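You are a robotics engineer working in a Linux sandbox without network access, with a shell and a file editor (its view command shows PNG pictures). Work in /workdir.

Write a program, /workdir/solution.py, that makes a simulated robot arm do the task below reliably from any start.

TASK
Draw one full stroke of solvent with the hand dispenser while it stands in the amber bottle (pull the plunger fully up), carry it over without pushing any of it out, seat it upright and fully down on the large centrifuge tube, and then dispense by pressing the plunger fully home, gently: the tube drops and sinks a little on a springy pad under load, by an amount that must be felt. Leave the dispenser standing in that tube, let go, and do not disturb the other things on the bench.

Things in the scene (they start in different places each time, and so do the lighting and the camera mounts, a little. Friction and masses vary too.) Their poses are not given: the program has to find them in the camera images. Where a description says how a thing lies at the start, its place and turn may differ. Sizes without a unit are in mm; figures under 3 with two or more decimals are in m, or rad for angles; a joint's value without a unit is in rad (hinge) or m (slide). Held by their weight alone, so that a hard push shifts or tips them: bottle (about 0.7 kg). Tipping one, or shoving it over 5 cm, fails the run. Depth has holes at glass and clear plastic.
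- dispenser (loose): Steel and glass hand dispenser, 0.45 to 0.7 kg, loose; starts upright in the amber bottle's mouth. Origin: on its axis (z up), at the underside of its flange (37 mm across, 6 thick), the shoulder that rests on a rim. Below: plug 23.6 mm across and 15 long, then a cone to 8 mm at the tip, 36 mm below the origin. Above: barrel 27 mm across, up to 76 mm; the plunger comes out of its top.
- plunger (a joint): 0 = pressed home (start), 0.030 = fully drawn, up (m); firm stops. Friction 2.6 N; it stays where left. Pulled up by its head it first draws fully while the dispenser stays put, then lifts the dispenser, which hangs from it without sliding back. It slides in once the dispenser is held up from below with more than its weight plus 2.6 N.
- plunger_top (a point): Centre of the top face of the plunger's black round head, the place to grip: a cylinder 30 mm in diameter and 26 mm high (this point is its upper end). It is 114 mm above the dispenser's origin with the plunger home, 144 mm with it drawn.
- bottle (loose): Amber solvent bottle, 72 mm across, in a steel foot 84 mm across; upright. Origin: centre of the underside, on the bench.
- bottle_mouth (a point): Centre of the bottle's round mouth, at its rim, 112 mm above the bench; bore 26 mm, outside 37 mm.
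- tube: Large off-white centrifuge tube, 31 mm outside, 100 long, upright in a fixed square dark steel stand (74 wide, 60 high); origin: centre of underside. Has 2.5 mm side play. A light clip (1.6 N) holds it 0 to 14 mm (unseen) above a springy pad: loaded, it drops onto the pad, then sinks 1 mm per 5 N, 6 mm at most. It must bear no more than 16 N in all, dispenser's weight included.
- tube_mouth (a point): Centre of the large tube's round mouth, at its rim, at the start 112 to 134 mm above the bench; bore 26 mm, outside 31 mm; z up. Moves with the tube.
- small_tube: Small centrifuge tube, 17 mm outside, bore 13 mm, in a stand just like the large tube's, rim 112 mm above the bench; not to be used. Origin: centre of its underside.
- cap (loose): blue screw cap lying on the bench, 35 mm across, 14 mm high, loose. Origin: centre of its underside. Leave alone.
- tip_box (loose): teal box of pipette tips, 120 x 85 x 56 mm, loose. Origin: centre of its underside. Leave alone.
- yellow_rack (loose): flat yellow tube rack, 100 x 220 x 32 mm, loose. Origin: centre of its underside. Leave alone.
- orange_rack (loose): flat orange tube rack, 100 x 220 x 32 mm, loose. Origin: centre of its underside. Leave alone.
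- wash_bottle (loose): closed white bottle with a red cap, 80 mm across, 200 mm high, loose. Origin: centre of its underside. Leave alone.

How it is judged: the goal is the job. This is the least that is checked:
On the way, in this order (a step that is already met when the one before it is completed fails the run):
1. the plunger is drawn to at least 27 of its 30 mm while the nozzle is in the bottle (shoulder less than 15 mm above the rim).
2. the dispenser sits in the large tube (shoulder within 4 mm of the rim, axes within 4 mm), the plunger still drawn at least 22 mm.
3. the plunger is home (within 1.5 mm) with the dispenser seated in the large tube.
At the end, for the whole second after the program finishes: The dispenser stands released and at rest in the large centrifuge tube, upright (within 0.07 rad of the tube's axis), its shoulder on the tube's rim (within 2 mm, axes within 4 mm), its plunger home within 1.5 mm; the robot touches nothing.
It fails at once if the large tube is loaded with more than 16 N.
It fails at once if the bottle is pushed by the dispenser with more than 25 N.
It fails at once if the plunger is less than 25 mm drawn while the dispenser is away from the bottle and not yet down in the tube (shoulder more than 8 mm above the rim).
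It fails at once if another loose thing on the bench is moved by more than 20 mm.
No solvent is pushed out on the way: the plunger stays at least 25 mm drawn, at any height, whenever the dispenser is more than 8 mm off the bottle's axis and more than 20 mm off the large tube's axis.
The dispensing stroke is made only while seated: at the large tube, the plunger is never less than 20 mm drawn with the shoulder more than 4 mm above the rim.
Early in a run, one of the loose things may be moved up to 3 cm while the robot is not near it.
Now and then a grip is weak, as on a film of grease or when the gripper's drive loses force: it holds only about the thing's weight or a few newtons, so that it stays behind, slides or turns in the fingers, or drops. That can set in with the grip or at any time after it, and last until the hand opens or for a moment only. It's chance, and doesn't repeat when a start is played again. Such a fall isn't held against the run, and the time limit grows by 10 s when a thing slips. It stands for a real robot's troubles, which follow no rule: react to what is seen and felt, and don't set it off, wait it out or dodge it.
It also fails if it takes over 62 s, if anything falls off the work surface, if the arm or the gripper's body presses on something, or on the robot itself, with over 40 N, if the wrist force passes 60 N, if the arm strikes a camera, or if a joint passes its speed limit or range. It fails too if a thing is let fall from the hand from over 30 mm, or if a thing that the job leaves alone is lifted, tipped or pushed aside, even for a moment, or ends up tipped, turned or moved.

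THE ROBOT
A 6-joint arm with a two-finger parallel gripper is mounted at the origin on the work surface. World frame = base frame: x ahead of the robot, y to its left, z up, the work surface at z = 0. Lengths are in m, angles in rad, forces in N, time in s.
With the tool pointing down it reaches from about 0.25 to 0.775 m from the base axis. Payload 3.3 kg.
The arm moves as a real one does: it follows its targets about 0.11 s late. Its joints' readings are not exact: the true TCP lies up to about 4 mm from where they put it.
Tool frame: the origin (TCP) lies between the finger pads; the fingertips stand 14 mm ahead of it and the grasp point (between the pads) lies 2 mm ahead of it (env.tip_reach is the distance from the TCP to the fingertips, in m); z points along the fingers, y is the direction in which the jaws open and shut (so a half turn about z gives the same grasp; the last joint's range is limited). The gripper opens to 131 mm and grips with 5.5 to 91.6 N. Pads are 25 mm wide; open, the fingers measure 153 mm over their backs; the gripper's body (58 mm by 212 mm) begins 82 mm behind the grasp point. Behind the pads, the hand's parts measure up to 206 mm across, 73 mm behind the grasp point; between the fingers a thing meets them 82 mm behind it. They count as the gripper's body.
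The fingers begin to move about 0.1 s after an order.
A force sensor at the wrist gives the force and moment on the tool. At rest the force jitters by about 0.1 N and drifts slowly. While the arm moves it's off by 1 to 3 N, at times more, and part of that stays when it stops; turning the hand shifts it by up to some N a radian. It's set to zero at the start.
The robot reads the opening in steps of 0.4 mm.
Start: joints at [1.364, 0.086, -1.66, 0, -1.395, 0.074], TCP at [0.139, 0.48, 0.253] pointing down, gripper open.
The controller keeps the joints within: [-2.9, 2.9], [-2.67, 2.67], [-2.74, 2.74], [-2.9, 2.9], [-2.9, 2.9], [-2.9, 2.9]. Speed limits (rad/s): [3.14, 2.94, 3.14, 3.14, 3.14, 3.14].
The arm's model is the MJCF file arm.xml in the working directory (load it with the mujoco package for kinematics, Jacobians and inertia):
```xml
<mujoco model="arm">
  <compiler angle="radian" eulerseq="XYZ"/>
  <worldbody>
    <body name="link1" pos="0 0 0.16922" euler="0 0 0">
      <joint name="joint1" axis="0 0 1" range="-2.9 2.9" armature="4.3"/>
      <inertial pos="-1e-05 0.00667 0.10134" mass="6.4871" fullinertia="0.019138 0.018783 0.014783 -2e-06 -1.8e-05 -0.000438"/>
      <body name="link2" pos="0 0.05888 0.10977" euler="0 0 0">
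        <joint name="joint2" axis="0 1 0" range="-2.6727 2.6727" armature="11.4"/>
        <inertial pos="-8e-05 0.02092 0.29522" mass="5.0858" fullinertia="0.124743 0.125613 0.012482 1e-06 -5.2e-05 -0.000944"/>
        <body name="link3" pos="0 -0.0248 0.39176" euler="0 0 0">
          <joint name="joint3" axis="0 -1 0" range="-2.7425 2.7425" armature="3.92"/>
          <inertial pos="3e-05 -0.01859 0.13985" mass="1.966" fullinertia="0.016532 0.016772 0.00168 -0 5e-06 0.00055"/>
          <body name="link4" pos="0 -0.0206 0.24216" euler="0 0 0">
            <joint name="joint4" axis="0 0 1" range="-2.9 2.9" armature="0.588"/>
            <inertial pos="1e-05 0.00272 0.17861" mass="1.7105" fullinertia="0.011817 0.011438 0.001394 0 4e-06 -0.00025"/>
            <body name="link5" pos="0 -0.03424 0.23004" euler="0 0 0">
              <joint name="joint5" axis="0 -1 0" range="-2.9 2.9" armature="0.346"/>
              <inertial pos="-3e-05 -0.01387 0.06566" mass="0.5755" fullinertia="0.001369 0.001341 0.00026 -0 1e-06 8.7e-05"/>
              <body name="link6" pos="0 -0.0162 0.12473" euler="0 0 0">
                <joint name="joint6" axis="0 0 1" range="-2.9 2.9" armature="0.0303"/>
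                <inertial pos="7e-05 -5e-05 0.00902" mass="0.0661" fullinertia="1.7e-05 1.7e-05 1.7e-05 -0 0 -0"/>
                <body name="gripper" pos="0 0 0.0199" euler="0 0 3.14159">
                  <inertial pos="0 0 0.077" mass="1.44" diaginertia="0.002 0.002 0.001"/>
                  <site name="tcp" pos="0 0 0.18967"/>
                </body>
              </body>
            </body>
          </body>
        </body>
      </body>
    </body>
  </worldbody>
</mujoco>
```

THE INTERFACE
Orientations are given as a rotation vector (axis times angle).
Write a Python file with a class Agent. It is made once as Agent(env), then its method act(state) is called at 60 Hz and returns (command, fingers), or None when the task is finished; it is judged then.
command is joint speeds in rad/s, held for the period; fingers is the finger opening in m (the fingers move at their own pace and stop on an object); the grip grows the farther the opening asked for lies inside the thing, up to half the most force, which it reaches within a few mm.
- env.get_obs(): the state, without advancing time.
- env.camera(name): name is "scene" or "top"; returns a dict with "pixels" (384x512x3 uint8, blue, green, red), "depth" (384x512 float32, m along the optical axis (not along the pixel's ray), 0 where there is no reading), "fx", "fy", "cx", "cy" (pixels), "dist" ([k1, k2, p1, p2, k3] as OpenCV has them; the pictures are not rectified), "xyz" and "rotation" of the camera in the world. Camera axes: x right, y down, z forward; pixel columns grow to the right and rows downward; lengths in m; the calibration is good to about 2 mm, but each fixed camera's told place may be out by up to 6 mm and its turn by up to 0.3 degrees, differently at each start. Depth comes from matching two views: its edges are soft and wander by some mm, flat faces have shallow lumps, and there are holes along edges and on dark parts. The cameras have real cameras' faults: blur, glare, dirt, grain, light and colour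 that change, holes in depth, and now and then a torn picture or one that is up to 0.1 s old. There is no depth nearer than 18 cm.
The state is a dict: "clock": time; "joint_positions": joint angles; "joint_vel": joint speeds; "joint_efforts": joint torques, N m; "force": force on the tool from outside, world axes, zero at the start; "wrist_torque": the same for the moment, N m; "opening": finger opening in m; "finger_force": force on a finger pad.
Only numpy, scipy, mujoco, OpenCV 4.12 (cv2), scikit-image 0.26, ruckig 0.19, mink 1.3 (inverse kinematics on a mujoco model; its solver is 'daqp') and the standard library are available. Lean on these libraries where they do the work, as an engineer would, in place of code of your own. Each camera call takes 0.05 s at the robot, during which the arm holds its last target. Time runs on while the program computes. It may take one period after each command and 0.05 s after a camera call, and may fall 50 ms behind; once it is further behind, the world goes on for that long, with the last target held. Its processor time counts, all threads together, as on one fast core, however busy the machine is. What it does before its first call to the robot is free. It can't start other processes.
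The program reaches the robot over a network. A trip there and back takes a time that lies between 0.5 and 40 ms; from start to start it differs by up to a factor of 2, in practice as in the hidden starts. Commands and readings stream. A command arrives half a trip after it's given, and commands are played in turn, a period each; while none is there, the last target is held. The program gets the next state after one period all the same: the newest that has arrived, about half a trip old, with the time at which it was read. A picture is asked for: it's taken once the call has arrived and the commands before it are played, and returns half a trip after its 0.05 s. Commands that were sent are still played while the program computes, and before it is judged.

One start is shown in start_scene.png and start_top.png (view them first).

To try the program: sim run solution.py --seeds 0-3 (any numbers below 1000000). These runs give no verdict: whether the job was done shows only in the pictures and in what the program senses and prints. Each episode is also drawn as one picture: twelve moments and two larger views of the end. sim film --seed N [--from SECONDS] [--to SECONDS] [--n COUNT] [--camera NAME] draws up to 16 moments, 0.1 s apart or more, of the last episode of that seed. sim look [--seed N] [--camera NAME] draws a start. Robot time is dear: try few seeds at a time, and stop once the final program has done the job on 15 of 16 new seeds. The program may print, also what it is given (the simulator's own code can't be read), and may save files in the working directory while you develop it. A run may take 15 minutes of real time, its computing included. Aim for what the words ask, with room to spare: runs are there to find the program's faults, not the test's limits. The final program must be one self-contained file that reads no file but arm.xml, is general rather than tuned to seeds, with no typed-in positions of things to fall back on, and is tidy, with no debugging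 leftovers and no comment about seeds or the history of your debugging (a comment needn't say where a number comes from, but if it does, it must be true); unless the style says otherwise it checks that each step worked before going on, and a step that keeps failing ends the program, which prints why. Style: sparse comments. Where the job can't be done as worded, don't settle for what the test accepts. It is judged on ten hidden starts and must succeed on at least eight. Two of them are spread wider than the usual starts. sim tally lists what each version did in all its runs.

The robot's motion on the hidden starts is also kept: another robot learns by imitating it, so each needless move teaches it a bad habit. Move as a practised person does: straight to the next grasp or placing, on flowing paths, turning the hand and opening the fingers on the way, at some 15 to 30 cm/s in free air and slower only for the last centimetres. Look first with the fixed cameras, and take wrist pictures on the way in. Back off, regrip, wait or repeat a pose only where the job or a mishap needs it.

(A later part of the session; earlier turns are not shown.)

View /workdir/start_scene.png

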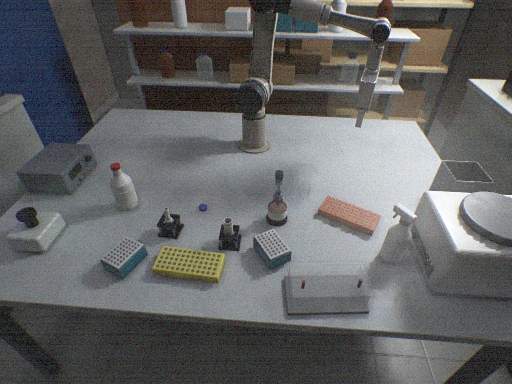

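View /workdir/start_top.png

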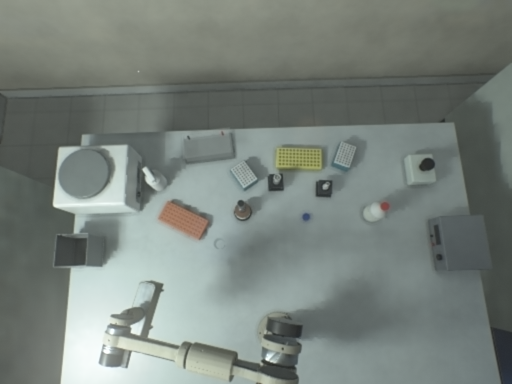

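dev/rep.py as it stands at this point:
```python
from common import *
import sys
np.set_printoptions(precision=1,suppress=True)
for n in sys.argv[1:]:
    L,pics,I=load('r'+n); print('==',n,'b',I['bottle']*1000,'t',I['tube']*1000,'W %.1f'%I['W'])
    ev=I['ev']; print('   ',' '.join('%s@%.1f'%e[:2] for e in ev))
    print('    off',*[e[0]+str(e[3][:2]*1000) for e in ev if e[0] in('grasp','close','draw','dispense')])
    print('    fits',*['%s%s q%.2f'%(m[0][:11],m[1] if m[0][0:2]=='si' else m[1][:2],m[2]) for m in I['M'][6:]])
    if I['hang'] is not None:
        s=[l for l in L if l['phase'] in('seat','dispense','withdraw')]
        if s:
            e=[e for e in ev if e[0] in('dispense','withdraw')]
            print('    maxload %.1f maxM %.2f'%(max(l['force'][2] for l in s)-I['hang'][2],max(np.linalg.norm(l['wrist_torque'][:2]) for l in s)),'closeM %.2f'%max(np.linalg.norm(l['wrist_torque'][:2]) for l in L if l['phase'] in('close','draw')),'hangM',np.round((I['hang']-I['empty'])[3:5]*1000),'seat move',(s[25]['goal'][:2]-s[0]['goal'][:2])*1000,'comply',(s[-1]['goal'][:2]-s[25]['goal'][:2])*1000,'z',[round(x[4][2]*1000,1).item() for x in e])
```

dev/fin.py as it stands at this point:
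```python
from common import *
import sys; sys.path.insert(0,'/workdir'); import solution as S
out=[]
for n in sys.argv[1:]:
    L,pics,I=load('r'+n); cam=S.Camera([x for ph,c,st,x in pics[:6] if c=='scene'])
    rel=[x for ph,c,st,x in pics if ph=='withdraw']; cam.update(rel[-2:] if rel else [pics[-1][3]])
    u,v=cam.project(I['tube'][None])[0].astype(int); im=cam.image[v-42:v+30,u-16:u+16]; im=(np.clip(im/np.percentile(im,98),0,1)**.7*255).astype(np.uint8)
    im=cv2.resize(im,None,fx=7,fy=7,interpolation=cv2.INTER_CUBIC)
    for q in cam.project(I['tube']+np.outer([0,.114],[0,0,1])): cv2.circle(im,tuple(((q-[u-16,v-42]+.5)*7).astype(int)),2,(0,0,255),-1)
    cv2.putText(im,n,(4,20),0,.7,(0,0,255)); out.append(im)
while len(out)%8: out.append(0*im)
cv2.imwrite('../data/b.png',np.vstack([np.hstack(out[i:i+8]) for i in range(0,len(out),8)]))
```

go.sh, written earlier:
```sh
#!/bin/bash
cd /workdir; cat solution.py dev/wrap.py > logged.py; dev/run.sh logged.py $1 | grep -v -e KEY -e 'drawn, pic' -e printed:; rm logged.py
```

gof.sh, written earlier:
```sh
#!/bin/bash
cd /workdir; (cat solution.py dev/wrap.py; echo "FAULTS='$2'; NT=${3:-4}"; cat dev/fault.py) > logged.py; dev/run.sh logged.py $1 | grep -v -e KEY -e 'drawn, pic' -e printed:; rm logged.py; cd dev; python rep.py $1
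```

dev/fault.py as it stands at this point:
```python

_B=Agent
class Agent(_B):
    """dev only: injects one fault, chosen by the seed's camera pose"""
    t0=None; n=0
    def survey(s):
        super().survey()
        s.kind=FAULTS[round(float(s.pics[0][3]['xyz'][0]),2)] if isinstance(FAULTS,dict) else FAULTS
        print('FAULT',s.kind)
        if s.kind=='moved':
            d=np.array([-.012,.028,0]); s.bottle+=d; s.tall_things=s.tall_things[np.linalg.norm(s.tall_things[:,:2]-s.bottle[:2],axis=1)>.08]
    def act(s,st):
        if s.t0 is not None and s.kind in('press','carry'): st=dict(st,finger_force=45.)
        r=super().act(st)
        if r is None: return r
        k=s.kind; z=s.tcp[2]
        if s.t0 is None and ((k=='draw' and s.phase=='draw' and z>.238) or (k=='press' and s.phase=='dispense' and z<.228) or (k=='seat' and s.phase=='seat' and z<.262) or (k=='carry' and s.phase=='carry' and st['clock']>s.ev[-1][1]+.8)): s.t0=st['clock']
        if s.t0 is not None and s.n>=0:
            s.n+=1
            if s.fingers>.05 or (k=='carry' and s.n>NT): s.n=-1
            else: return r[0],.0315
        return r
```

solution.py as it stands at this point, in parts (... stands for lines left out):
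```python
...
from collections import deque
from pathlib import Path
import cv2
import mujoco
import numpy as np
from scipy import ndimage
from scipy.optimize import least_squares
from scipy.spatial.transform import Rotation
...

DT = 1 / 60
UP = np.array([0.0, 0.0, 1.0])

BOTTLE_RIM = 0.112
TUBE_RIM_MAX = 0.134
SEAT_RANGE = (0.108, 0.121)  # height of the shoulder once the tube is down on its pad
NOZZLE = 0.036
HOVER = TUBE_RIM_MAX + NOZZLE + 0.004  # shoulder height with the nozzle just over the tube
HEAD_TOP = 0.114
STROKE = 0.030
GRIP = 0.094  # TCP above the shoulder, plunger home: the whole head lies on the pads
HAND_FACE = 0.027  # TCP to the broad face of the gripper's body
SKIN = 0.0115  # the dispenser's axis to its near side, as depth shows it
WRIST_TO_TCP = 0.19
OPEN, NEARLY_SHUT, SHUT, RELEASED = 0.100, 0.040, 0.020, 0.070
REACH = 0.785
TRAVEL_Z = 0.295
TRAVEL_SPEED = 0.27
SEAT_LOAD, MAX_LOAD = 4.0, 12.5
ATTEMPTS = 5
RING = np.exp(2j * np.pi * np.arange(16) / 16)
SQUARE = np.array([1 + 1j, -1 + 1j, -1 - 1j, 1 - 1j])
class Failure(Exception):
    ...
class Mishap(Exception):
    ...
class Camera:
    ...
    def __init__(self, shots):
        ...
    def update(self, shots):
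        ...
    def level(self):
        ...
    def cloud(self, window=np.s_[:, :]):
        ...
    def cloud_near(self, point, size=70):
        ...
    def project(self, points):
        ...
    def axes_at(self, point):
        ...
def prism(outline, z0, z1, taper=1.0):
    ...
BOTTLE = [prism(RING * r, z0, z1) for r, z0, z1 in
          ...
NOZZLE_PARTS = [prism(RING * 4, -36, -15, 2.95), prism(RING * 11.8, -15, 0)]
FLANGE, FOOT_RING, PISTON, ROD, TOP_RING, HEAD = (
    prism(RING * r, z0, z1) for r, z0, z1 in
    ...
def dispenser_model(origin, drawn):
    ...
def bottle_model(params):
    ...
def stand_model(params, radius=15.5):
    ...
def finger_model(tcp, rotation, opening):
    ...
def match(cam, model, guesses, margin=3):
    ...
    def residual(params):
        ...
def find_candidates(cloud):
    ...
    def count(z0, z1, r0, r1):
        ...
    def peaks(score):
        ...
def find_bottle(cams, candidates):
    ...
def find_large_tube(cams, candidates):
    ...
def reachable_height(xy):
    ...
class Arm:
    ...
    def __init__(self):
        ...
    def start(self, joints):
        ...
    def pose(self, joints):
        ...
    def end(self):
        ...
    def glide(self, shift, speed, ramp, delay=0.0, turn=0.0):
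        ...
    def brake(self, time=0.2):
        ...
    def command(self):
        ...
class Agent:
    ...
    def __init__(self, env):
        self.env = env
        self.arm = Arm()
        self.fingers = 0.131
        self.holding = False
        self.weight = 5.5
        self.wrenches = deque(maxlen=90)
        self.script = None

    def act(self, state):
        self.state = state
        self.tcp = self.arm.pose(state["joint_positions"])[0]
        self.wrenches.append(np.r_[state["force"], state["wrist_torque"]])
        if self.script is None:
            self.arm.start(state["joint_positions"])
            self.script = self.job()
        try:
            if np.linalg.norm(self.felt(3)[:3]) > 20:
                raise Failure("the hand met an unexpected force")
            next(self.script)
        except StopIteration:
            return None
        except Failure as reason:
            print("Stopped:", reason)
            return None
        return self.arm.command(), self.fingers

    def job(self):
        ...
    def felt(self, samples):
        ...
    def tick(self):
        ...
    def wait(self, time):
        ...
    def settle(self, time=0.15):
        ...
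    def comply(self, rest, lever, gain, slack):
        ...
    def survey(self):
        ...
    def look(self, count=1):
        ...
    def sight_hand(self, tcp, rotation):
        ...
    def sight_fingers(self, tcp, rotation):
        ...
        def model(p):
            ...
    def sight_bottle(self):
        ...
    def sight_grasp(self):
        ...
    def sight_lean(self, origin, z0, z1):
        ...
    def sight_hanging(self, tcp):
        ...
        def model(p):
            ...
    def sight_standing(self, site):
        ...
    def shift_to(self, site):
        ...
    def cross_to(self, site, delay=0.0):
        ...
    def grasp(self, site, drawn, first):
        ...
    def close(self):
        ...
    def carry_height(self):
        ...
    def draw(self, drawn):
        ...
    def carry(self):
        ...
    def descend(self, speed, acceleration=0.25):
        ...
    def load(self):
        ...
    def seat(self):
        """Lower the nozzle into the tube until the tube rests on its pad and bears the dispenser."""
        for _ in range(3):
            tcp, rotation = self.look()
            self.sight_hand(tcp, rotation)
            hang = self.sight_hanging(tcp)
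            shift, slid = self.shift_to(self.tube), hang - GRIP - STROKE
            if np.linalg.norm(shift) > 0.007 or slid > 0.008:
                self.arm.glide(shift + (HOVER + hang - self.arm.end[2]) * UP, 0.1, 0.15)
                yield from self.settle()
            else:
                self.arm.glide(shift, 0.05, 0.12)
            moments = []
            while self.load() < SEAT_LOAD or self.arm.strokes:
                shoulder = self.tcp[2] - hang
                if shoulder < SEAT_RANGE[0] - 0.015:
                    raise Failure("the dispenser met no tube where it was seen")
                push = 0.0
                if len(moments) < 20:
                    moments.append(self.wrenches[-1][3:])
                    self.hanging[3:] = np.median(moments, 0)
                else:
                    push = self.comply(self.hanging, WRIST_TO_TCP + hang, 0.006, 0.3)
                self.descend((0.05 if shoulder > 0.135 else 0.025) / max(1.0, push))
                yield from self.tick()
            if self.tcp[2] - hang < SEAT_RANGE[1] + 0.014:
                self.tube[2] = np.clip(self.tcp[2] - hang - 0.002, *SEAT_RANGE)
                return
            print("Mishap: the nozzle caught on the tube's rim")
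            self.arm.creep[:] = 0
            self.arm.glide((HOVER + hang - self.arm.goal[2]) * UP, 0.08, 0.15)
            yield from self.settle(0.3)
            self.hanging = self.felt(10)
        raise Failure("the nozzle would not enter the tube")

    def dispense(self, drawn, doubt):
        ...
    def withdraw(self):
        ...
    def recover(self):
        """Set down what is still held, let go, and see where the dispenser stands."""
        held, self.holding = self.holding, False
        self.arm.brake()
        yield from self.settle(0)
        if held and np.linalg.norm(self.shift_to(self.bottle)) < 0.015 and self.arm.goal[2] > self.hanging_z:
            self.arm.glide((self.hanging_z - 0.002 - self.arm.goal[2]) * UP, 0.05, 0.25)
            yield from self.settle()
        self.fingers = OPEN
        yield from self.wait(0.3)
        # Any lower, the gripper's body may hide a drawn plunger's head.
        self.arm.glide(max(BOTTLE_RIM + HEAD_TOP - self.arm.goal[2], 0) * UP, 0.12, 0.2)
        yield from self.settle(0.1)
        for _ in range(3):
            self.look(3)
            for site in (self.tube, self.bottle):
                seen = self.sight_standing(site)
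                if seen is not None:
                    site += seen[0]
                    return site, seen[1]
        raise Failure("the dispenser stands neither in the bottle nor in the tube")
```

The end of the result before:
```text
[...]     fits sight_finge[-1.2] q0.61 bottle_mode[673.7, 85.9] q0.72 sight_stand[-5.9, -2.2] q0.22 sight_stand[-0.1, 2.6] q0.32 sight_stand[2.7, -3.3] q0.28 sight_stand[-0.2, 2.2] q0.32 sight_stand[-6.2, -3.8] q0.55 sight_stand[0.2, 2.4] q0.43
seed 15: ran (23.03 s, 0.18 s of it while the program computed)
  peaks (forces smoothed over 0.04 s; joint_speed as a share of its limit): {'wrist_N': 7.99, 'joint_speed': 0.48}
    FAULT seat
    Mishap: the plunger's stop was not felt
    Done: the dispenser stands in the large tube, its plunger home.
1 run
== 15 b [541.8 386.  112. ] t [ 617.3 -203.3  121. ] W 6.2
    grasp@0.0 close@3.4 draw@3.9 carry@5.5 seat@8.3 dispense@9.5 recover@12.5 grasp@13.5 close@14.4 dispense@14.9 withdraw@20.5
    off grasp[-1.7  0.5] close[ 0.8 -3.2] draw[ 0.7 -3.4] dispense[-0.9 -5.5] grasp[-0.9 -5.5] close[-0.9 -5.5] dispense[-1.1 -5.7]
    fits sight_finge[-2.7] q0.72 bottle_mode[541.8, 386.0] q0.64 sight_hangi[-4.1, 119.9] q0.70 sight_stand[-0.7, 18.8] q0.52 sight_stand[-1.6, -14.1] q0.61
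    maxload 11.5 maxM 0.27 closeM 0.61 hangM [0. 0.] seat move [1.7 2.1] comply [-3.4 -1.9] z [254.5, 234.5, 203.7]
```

```bash
cd /workdir; python - <<'E'
s=open('solution.py').read()
a="""            if self.tcp[2] - hang < SEAT_RANGE[1] + 0.014:
                self.tube[2] = np.clip(self.tcp[2] - hang - 0.002, *SEAT_RANGE)
                return
"""
b="""            shoulder = self.tcp[2] - hang - 0.002
            if shoulder < SEAT_RANGE[1]:
                self.tube[2] = shoulder
            if shoulder < SEAT_RANGE[1] + 0.012:
                return
"""
assert a in s; open('solution.py','w').write(s.replace(a,b))
E
cd dev; sed -i "s/if s.t0 is not None and s.kind in/if s.t0 is not None and s.n>=0 and s.kind in/" fault.py; ./gof.sh 6 press; ./gof.sh 14 carry 3; python plot.py r14 r6:9:30
```

View /workdir/data/a.png

```text
seed 6: ran (23.37 s, 0.16 s of it while the program computed)
  peaks (forces smoothed over 0.04 s; joint_speed as a share of its limit): {'wrist_N': 7.83, 'joint_speed': 0.26}
    FAULT press
    Mishap: the plunger's stop was not felt
    Done: the dispenser stands in the large tube, its plunger home.
1 run
== 6 b [ 632. -229.  112.] t [445.5 275.9 111.2] W 6.4
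    grasp@0.0 close@5.0 draw@5.6 carry@7.1 seat@9.8 dispense@11.6 recover@14.8 grasp@15.8 close@16.6 dispense@17.2 withdraw@20.9
    off grasp[ 0.9 -1.4] close[ 2.5 -3.2] draw[ 2.5 -3.2] dispense[ 1.4 -3.6] grasp[ 1.4 -3.6] close[ 1.4 -3.6] dispense[ 1.4 -3.6]
    fits sight_finge[2.3] q0.70 bottle_mode[632.0, -229.0] q0.82 sight_hangi[-0.5, 124.7] q0.60 sight_stand[-1.1, 16.3] q0.86 sight_stand[-0.4, -1.3] q0.88
    maxload 12.0 maxM 0.27 closeM 0.66 hangM [0. 0.] seat move [1.  0.3] comply [-0.2 -0.8] z [237.9, 222.0, 203.5]
seed 14: ran (15.13 s, 0.1 s of it while the program computed)
  peaks (forces smoothed over 0.04 s; joint_speed as a share of its limit): {'wrist_N': 10.99, 'joint_speed': 0.23}
    FAULT carry
    Done: the dispenser stands in the large tube, its plunger home.
1 run
== 14 b [673.7  85.9 112. ] t [ 426.9 -310.7  115.7] W 6.5
    grasp@0.0 close@4.3 draw@4.8 carry@6.4 seat@8.8 dispense@10.8 withdraw@12.7
    off grasp[ 0.8 -3.3] close[-0.4 -2.1] draw[-0.4 -2.8] dispense[ 0.  -1.5]
    fits sight_finge[-1.2] q0.61 bottle_mode[673.7, 85.9] q0.72 sight_hangi[1.0, 136.4] q0.78 sight_stand[-0.5, -0.9] q0.87
    maxload 11.8 maxM 0.28 closeM 0.44 hangM [-6. -1.] seat move [-0.4 -1.3] comply [ 0.4 -0.7] z [254.1, 223.1]
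```

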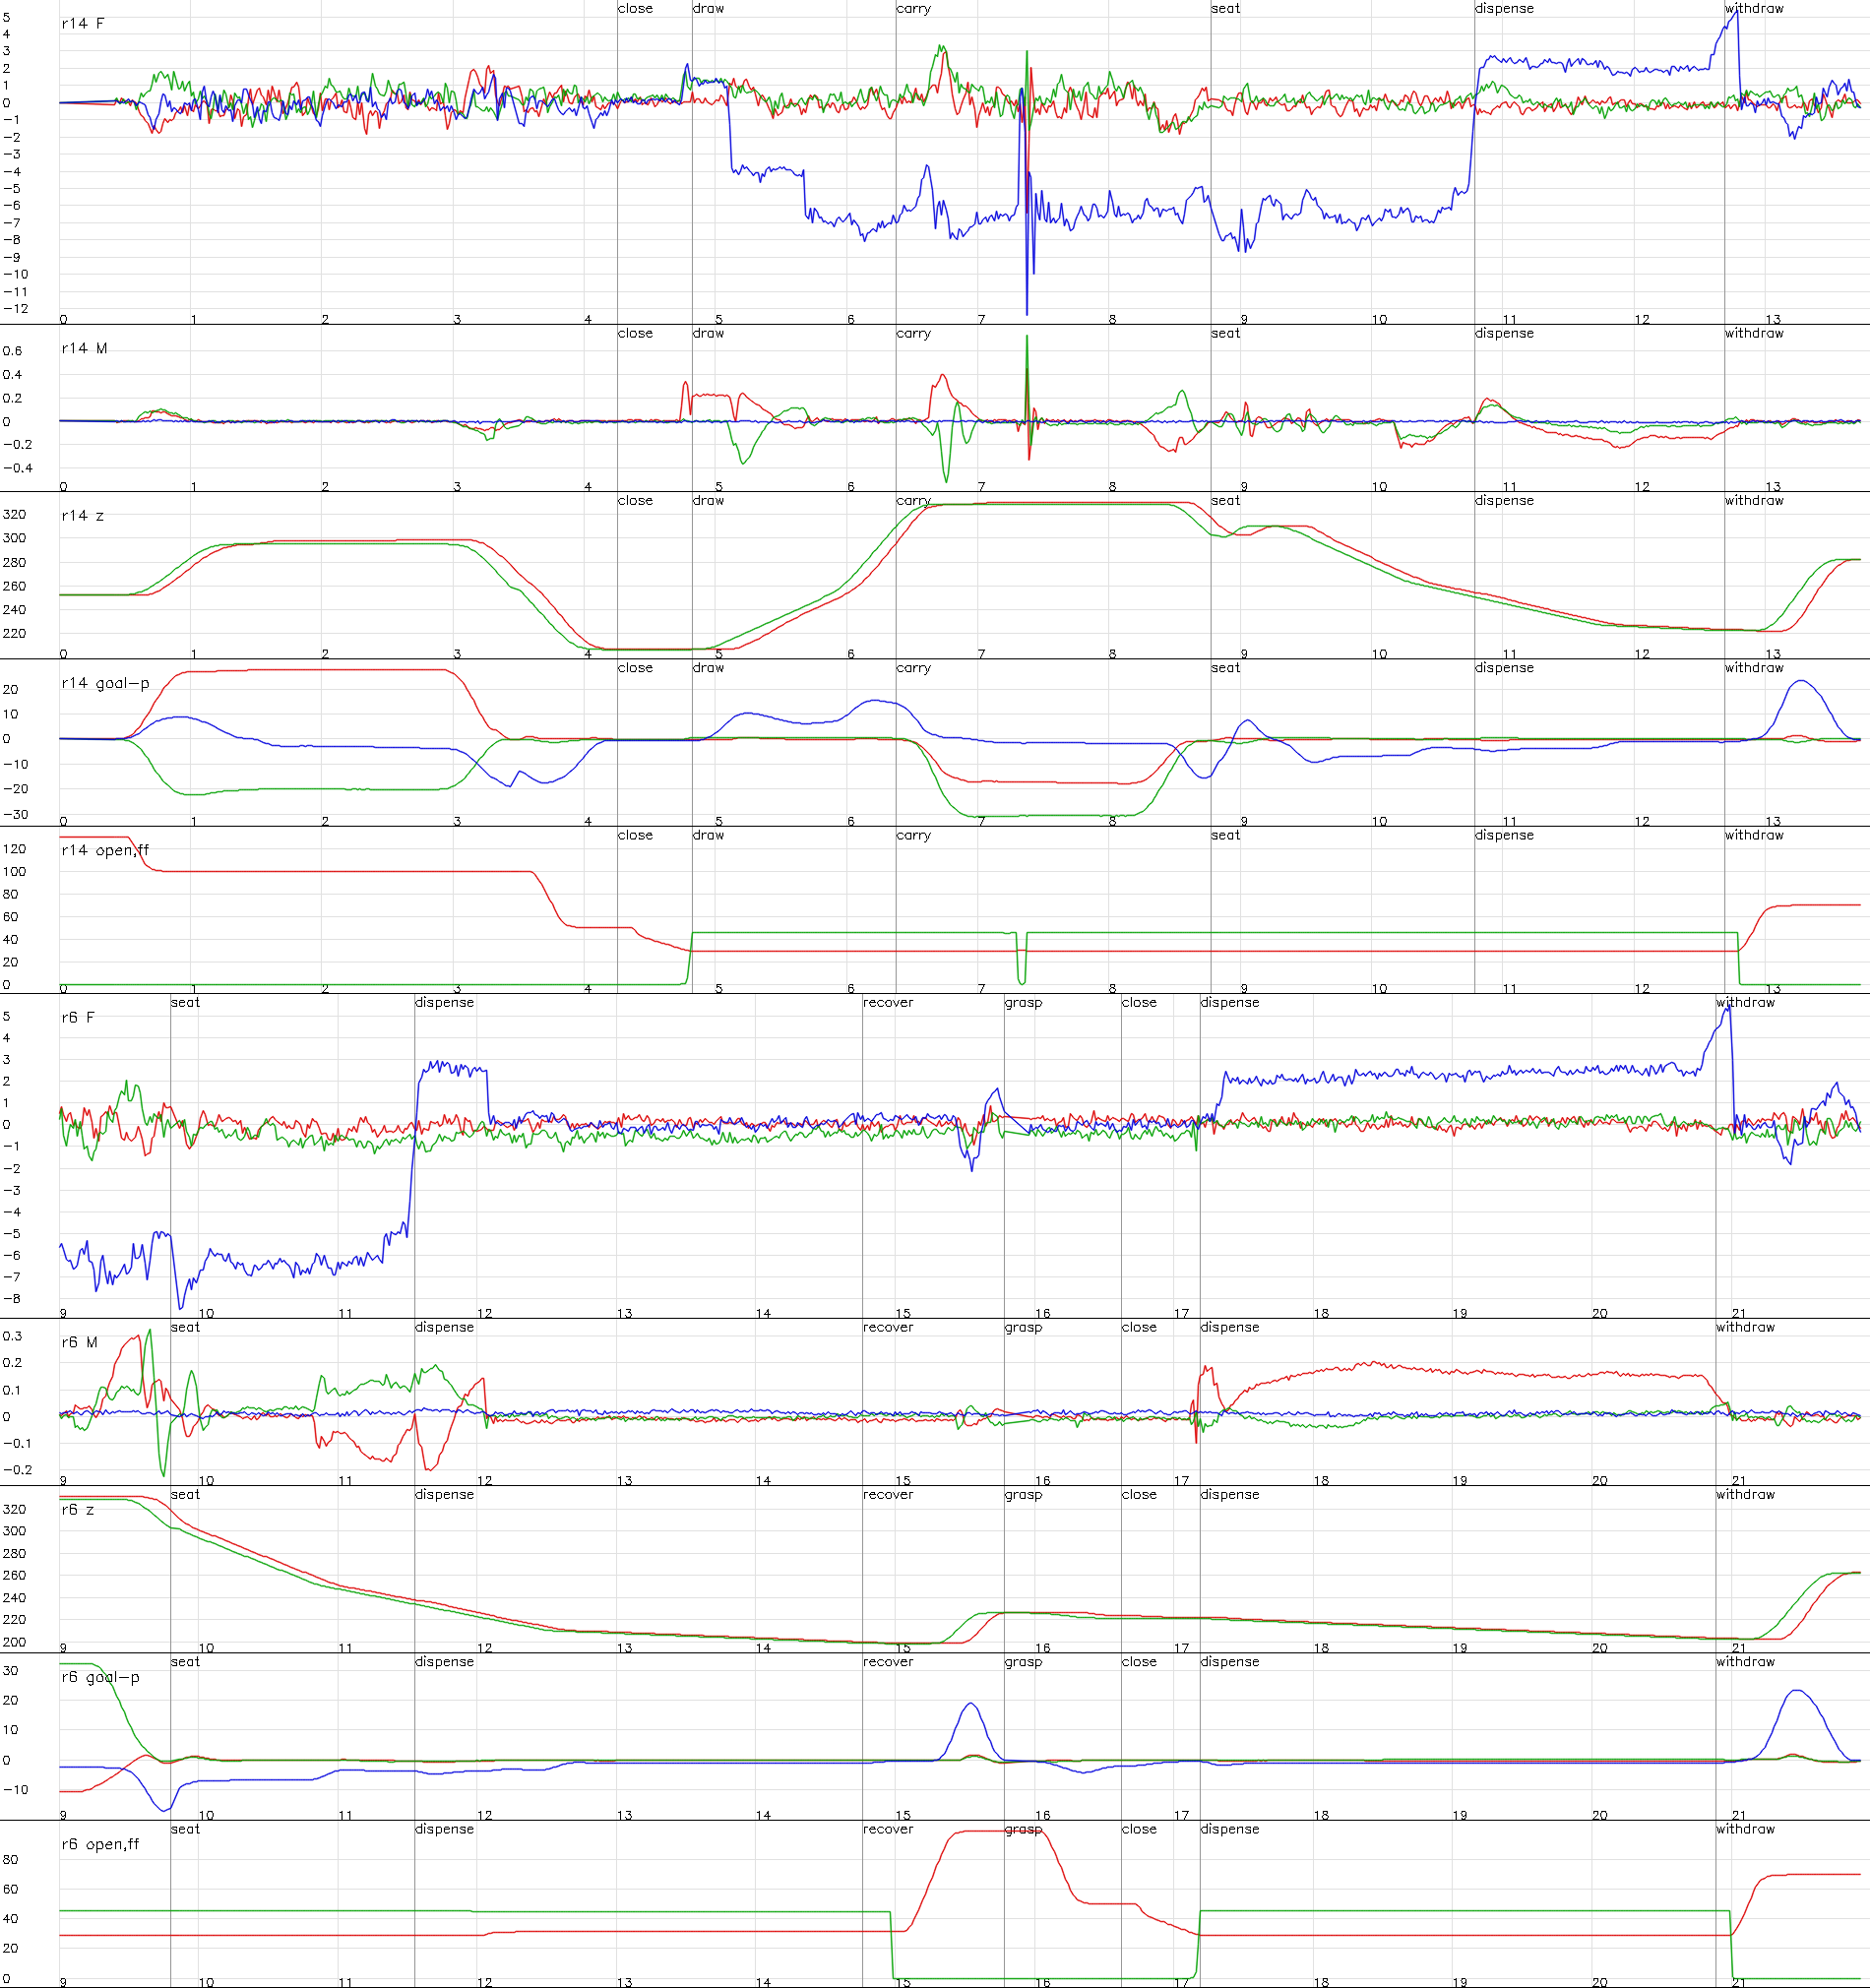

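```bash
cd /workdir; python - <<'E'
s=open('solution.py').read()
def rep(a,b):
    global s
    assert s.count(a)==1,a
    s=s.replace(a,b)
rep("""        if held and np.linalg.norm(self.shift_to(self.bottle)) < 0.015 and self.arm.goal[2] > self.hanging_z:
            self.arm.glide((self.hanging_z - 0.002 - self.arm.goal[2]) * UP, 0.05, 0.25)
            yield from self.settle()
""","""        if held and np.linalg.norm(self.shift_to(self.bottle)) < 0.015:
            while self.tcp[2] > self.hanging_z and self.felt(3)[2] < self.empty[2]:
                self.descend(0.04)
                yield
            self.arm.brake(0.1)
""")
rep("[:3]) > 20:","[:3]) > 30:")
rep("""        self.weight = 5.5
""","""        self.weight = np.mean(WEIGHT_RANGE)
""")
rep("4.4, 6.9)","*WEIGHT_RANGE)")
rep("NOZZLE = 0.036\n","WEIGHT_RANGE = (4.4, 6.9)\nNOZZLE = 0.036\n")
open('solution.py','w').write(s)
E
cd dev; ./gof.sh 13 draw; ./go.sh 100-107; python rep.py $(seq 100 107); python fin.py $(seq 100 107)
```

View /workdir/data/b.png

```text
seed 13: ran (18.09 s, 0.13 s of it while the program computed)
  peaks (forces smoothed over 0.04 s; joint_speed as a share of its limit): {'wrist_N': 8.03, 'joint_speed': 0.32}
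    FAULT draw
    Mishap: the grip did not lift the dispenser
    Done: the dispenser stands in the large tube, its plunger home.
1 run
== 13 b [ 687.9 -125.   112. ] t [426.2  40.5 109.1] W 6.1
    grasp@0.0 close@4.8 draw@5.4 recover@6.4 grasp@7.6 close@8.5 draw@9.0 carry@10.0 seat@11.8 dispense@13.7 withdraw@15.6
    off grasp[-3.7  0. ] close[-5.4 -0.2] draw[-5. -1.] grasp[-5. -1.] close[-5. -1.] draw[-5.1 -0.8] dispense[-3.7 -1.1]
    fits sight_finge[-0.4] q0.63 bottle_mode[690.5, -124.8] q0.82 sight_stand[-11.9, 22.8] q0.65 sight_stand[0.7, 27.9] q0.72 sight_hangi[-0.4, 123.2] q0.79 sight_stand[-0.5, -0.8] q0.79
    maxload 11.6 maxM 0.20 closeM 0.48 hangM [13. 40.] seat move [-1.4  0.3] comply [ 0.  -0.1] z [234.3, 203.1]
seed 100: ran (15.71 s, 0.12 s of it while the program computed)
  peaks (forces smoothed over 0.04 s; joint_speed as a share of its limit): {'wrist_N': 6.94, 'joint_speed': 0.25}
    Done: the dispenser stands in the large tube, its plunger home.
seed 101: ran (15.04 s, 0.13 s of it while the program computed)
  peaks (forces smoothed over 0.04 s; joint_speed as a share of its limit): {'wrist_N': 6.91, 'joint_speed': 0.25}
    Done: the dispenser stands in the large tube, its plunger home.
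seed 102: ran (13.92 s, 0.12 s of it while the program computed)
  peaks (forces smoothed over 0.04 s; joint_speed as a share of its limit): {'wrist_N': 5.82, 'joint_speed': 0.25}
    Done: the dispenser stands in the large tube, its plunger home.
seed 103: ran (16.68 s, 0.1 s of it while the program computed)
  peaks (forces smoothed over 0.04 s; joint_speed as a share of its limit): {'wrist_N': 6.05, 'joint_speed': 0.28}
    Done: the dispenser stands in the large tube, its plunger home.
seed 104: ran (13.76 s, 0.1 s of it while the program computed)
  peaks (forces smoothed over 0.04 s; joint_speed as a share of its limit): {'wrist_N': 7.75, 'joint_speed': 0.25}
    Done: the dispenser stands in the large tube, its plunger home.
seed 105: ran (14.09 s, 0.1 s of it while the program computed)
  peaks (forces smoothed over 0.04 s; joint_speed as a share of its limit): {'wrist_N': 7.12, 'joint_speed': 0.25}
    Done: the dispenser stands in the large tube, its plunger home.
seed 106: ran (15.39 s, 0.08 s of it while the program computed)
  peaks (forces smoothed over 0.04 s; joint_speed as a share of its limit): {'wrist_N': 7.75, 'joint_speed': 0.25}
    Done: the dispenser stands in the large tube, its plunger home.
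seed 107: ran (14.62 s, 0.11 s of it while the program computed)
  peaks (forces smoothed over 0.04 s; joint_speed as a share of its limit): {'wrist_N': 13.7, 'joint_speed': 0.27}
    Done: the dispenser stands in the large tube, its plunger home.
8 run
== 100 b [ 582.3 -249.4  112. ] t [494.5 274.3 113.5] W 5.6
    grasp@0.0 close@5.0 draw@5.6 carry@7.1 seat@9.8 dispense@11.4 withdraw@13.3
    off grasp[-1.1  4.6] close[-1.2  0.5] draw[-1.3  0.7] dispense[5.6 1.2]
    fits sight_finge[3.7] q0.64 bottle_mode[582.3, -249.4] q0.83 sight_hangi[1.5, 123.7] q0.62 sight_stand[0.1, -0.2] q0.88
    maxload 10.8 maxM 0.28 closeM 0.58 hangM [ 8. 24.] seat move [-6.9 -0.4] comply [0.9 0.6] z [239.2, 208.4]
== 101 b [ 618.7 -242.1  112. ] t [508.6  97.5 113.8] W 5.6
    grasp@0.0 close@5.1 draw@5.6 carry@7.2 seat@9.2 dispense@10.8 withdraw@12.6
    off grasp[3.2 1. ] close[4.7 1.5] draw[4.9 1.1] dispense[ 5. -1.]
    fits sight_finge[0.2] q0.73 bottle_mode[618.7, -242.1] q0.83 sight_hangi[-2.1, 124.6] q0.71 sight_stand[-1.3, -0.8] q0.83
    maxload 11.3 maxM 0.26 closeM 0.44 hangM [13. 36.] seat move [-0.   2.1] comply [-0.4 -0.9] z [240.4, 209.6]
== 102 b [524.   25.3 112. ] t [ 545.1 -258.9  111.1] W 4.8
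    grasp@0.0 close@4.0 draw@4.6 carry@6.1 seat@7.9 dispense@9.6 withdraw@11.5
    off grasp[-1.9 -2.2] close[-1.1 -6.2] draw[-1.1 -6.4] dispense[-1.9 -5.9]
    fits sight_finge[4.0] q0.75 bottle_mode[524.0, 25.3] q0.85 sight_hangi[0.7, 123.0] q0.77 sight_stand[-0.9, -1.3] q0.85
    maxload 10.1 maxM 0.33 closeM 0.45 hangM [  3. -14.] seat move [ 0.8 -0.4] comply [ 0.9 -0.9] z [236.1, 205.3]
== 103 b [ 478.4 -373.8  112. ] t [505.9 343.6 110.1] W 4.7
    grasp@0.0 close@5.2 draw@5.8 carry@7.3 seat@10.7 dispense@12.4 withdraw@14.2
    off grasp[-0.5 -3.3] close[-2.4 -5.3] draw[-2.4 -5.3] dispense[-0.1 -7.9]
    fits sight_finge[0.9] q0.71 bottle_mode[478.4, -373.8] q0.80 sight_hangi[-2.0, 125.0] q0.68 sight_stand[-0.2, -0.8] q0.87
    maxload 10.4 maxM 0.30 closeM 0.64 hangM [ 7. 53.] seat move [-2.3  2.6] comply [-0.4  0.6] z [237.0, 206.4]
== 104 b [491.8 266.5 112. ] t [ 622.5 -106.3  110.1] W 6.5
    grasp@0.0 close@3.3 draw@3.9 carry@5.5 seat@7.6 dispense@9.4 withdraw@11.3
    off grasp[2.6 2. ] close[3.2 2.3] draw[3.1 1.6] dispense[1.4 1.6]
    fits sight_finge[-0.3] q0.64 bottle_mode[491.8, 266.5] q0.85 sight_hangi[0.6, 123.0] q0.73 sight_stand[-0.8, -0.8] q0.89
    maxload 11.7 maxM 0.27 closeM 0.66 hangM [ 12. -29.] seat move [ 1.7 -0. ] comply [ 0.3 -0.6] z [235.1, 204.1]
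== 105 b [567.1  -9.1 112. ] t [549.3 262.5 110.8] W 5.5
    grasp@0.0 close@4.2 draw@4.8 carry@6.3 seat@8.0 dispense@9.8 withdraw@11.7
    off grasp[-3.7 -3.3] close[-3.3 -6.5] draw[-3.3 -6.3] dispense[-3.  -5.4]
    fits sight_finge[3.2] q0.77 bottle_mode[567.1, -9.1] q0.85 sight_hangi[0.9, 123.9] q0.62 sight_stand[-0.4, -0.8] q0.87
    maxload 10.5 maxM 0.26 closeM 0.41 hangM [ 4. 27.] seat move [-0.3 -0.9] comply [-0.5  0.4] z [236.7, 205.8]
== 106 b [ 575.8 -241.2  112. ] t [617.  252.8 116.2] W 6.4
    grasp@0.0 close@4.9 draw@5.5 carry@7.0 seat@9.5 dispense@11.2 withdraw@13.0
    off grasp[0.7 0.7] close[-1.4 -4.4] draw[-1.3 -4.5] dispense[-1.  -4.7]
    fits sight_finge[3.9] q0.81 bottle_mode[575.8, -241.2] q0.86 sight_hangi[-0.2, 123.7] q0.62 sight_stand[0.4, -1.3] q0.88
    maxload 11.3 maxM 0.37 closeM 0.55 hangM [14. 31.] seat move [-0.4  0.3] comply [-0.5  1.1] z [241.9, 211.1]
== 107 b [ 444.8 -234.8  112. ] t [478.8  64.4 111. ] W 5.0
    grasp@0.0 close@4.7 draw@5.2 carry@6.8 seat@8.6 dispense@10.4 withdraw@12.2
    off grasp[ 3.4 -0.3] close[ 3.6 -0.7] draw[ 4.1 -2.2] dispense[ 6.  -3.4]
    fits sight_finge[0.4] q0.47 bottle_mode[444.8, -234.8] q0.74 sight_hangi[-1.3, 123.2] q0.73 sight_stand[-1.0, -3.3] q0.69
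    maxload 10.6 maxM 0.31 closeM 0.86 hangM [ 3. 29.] seat move [-1.9  1.1] comply [ 1.6 -1.3] z [236.2, 205.3]
```

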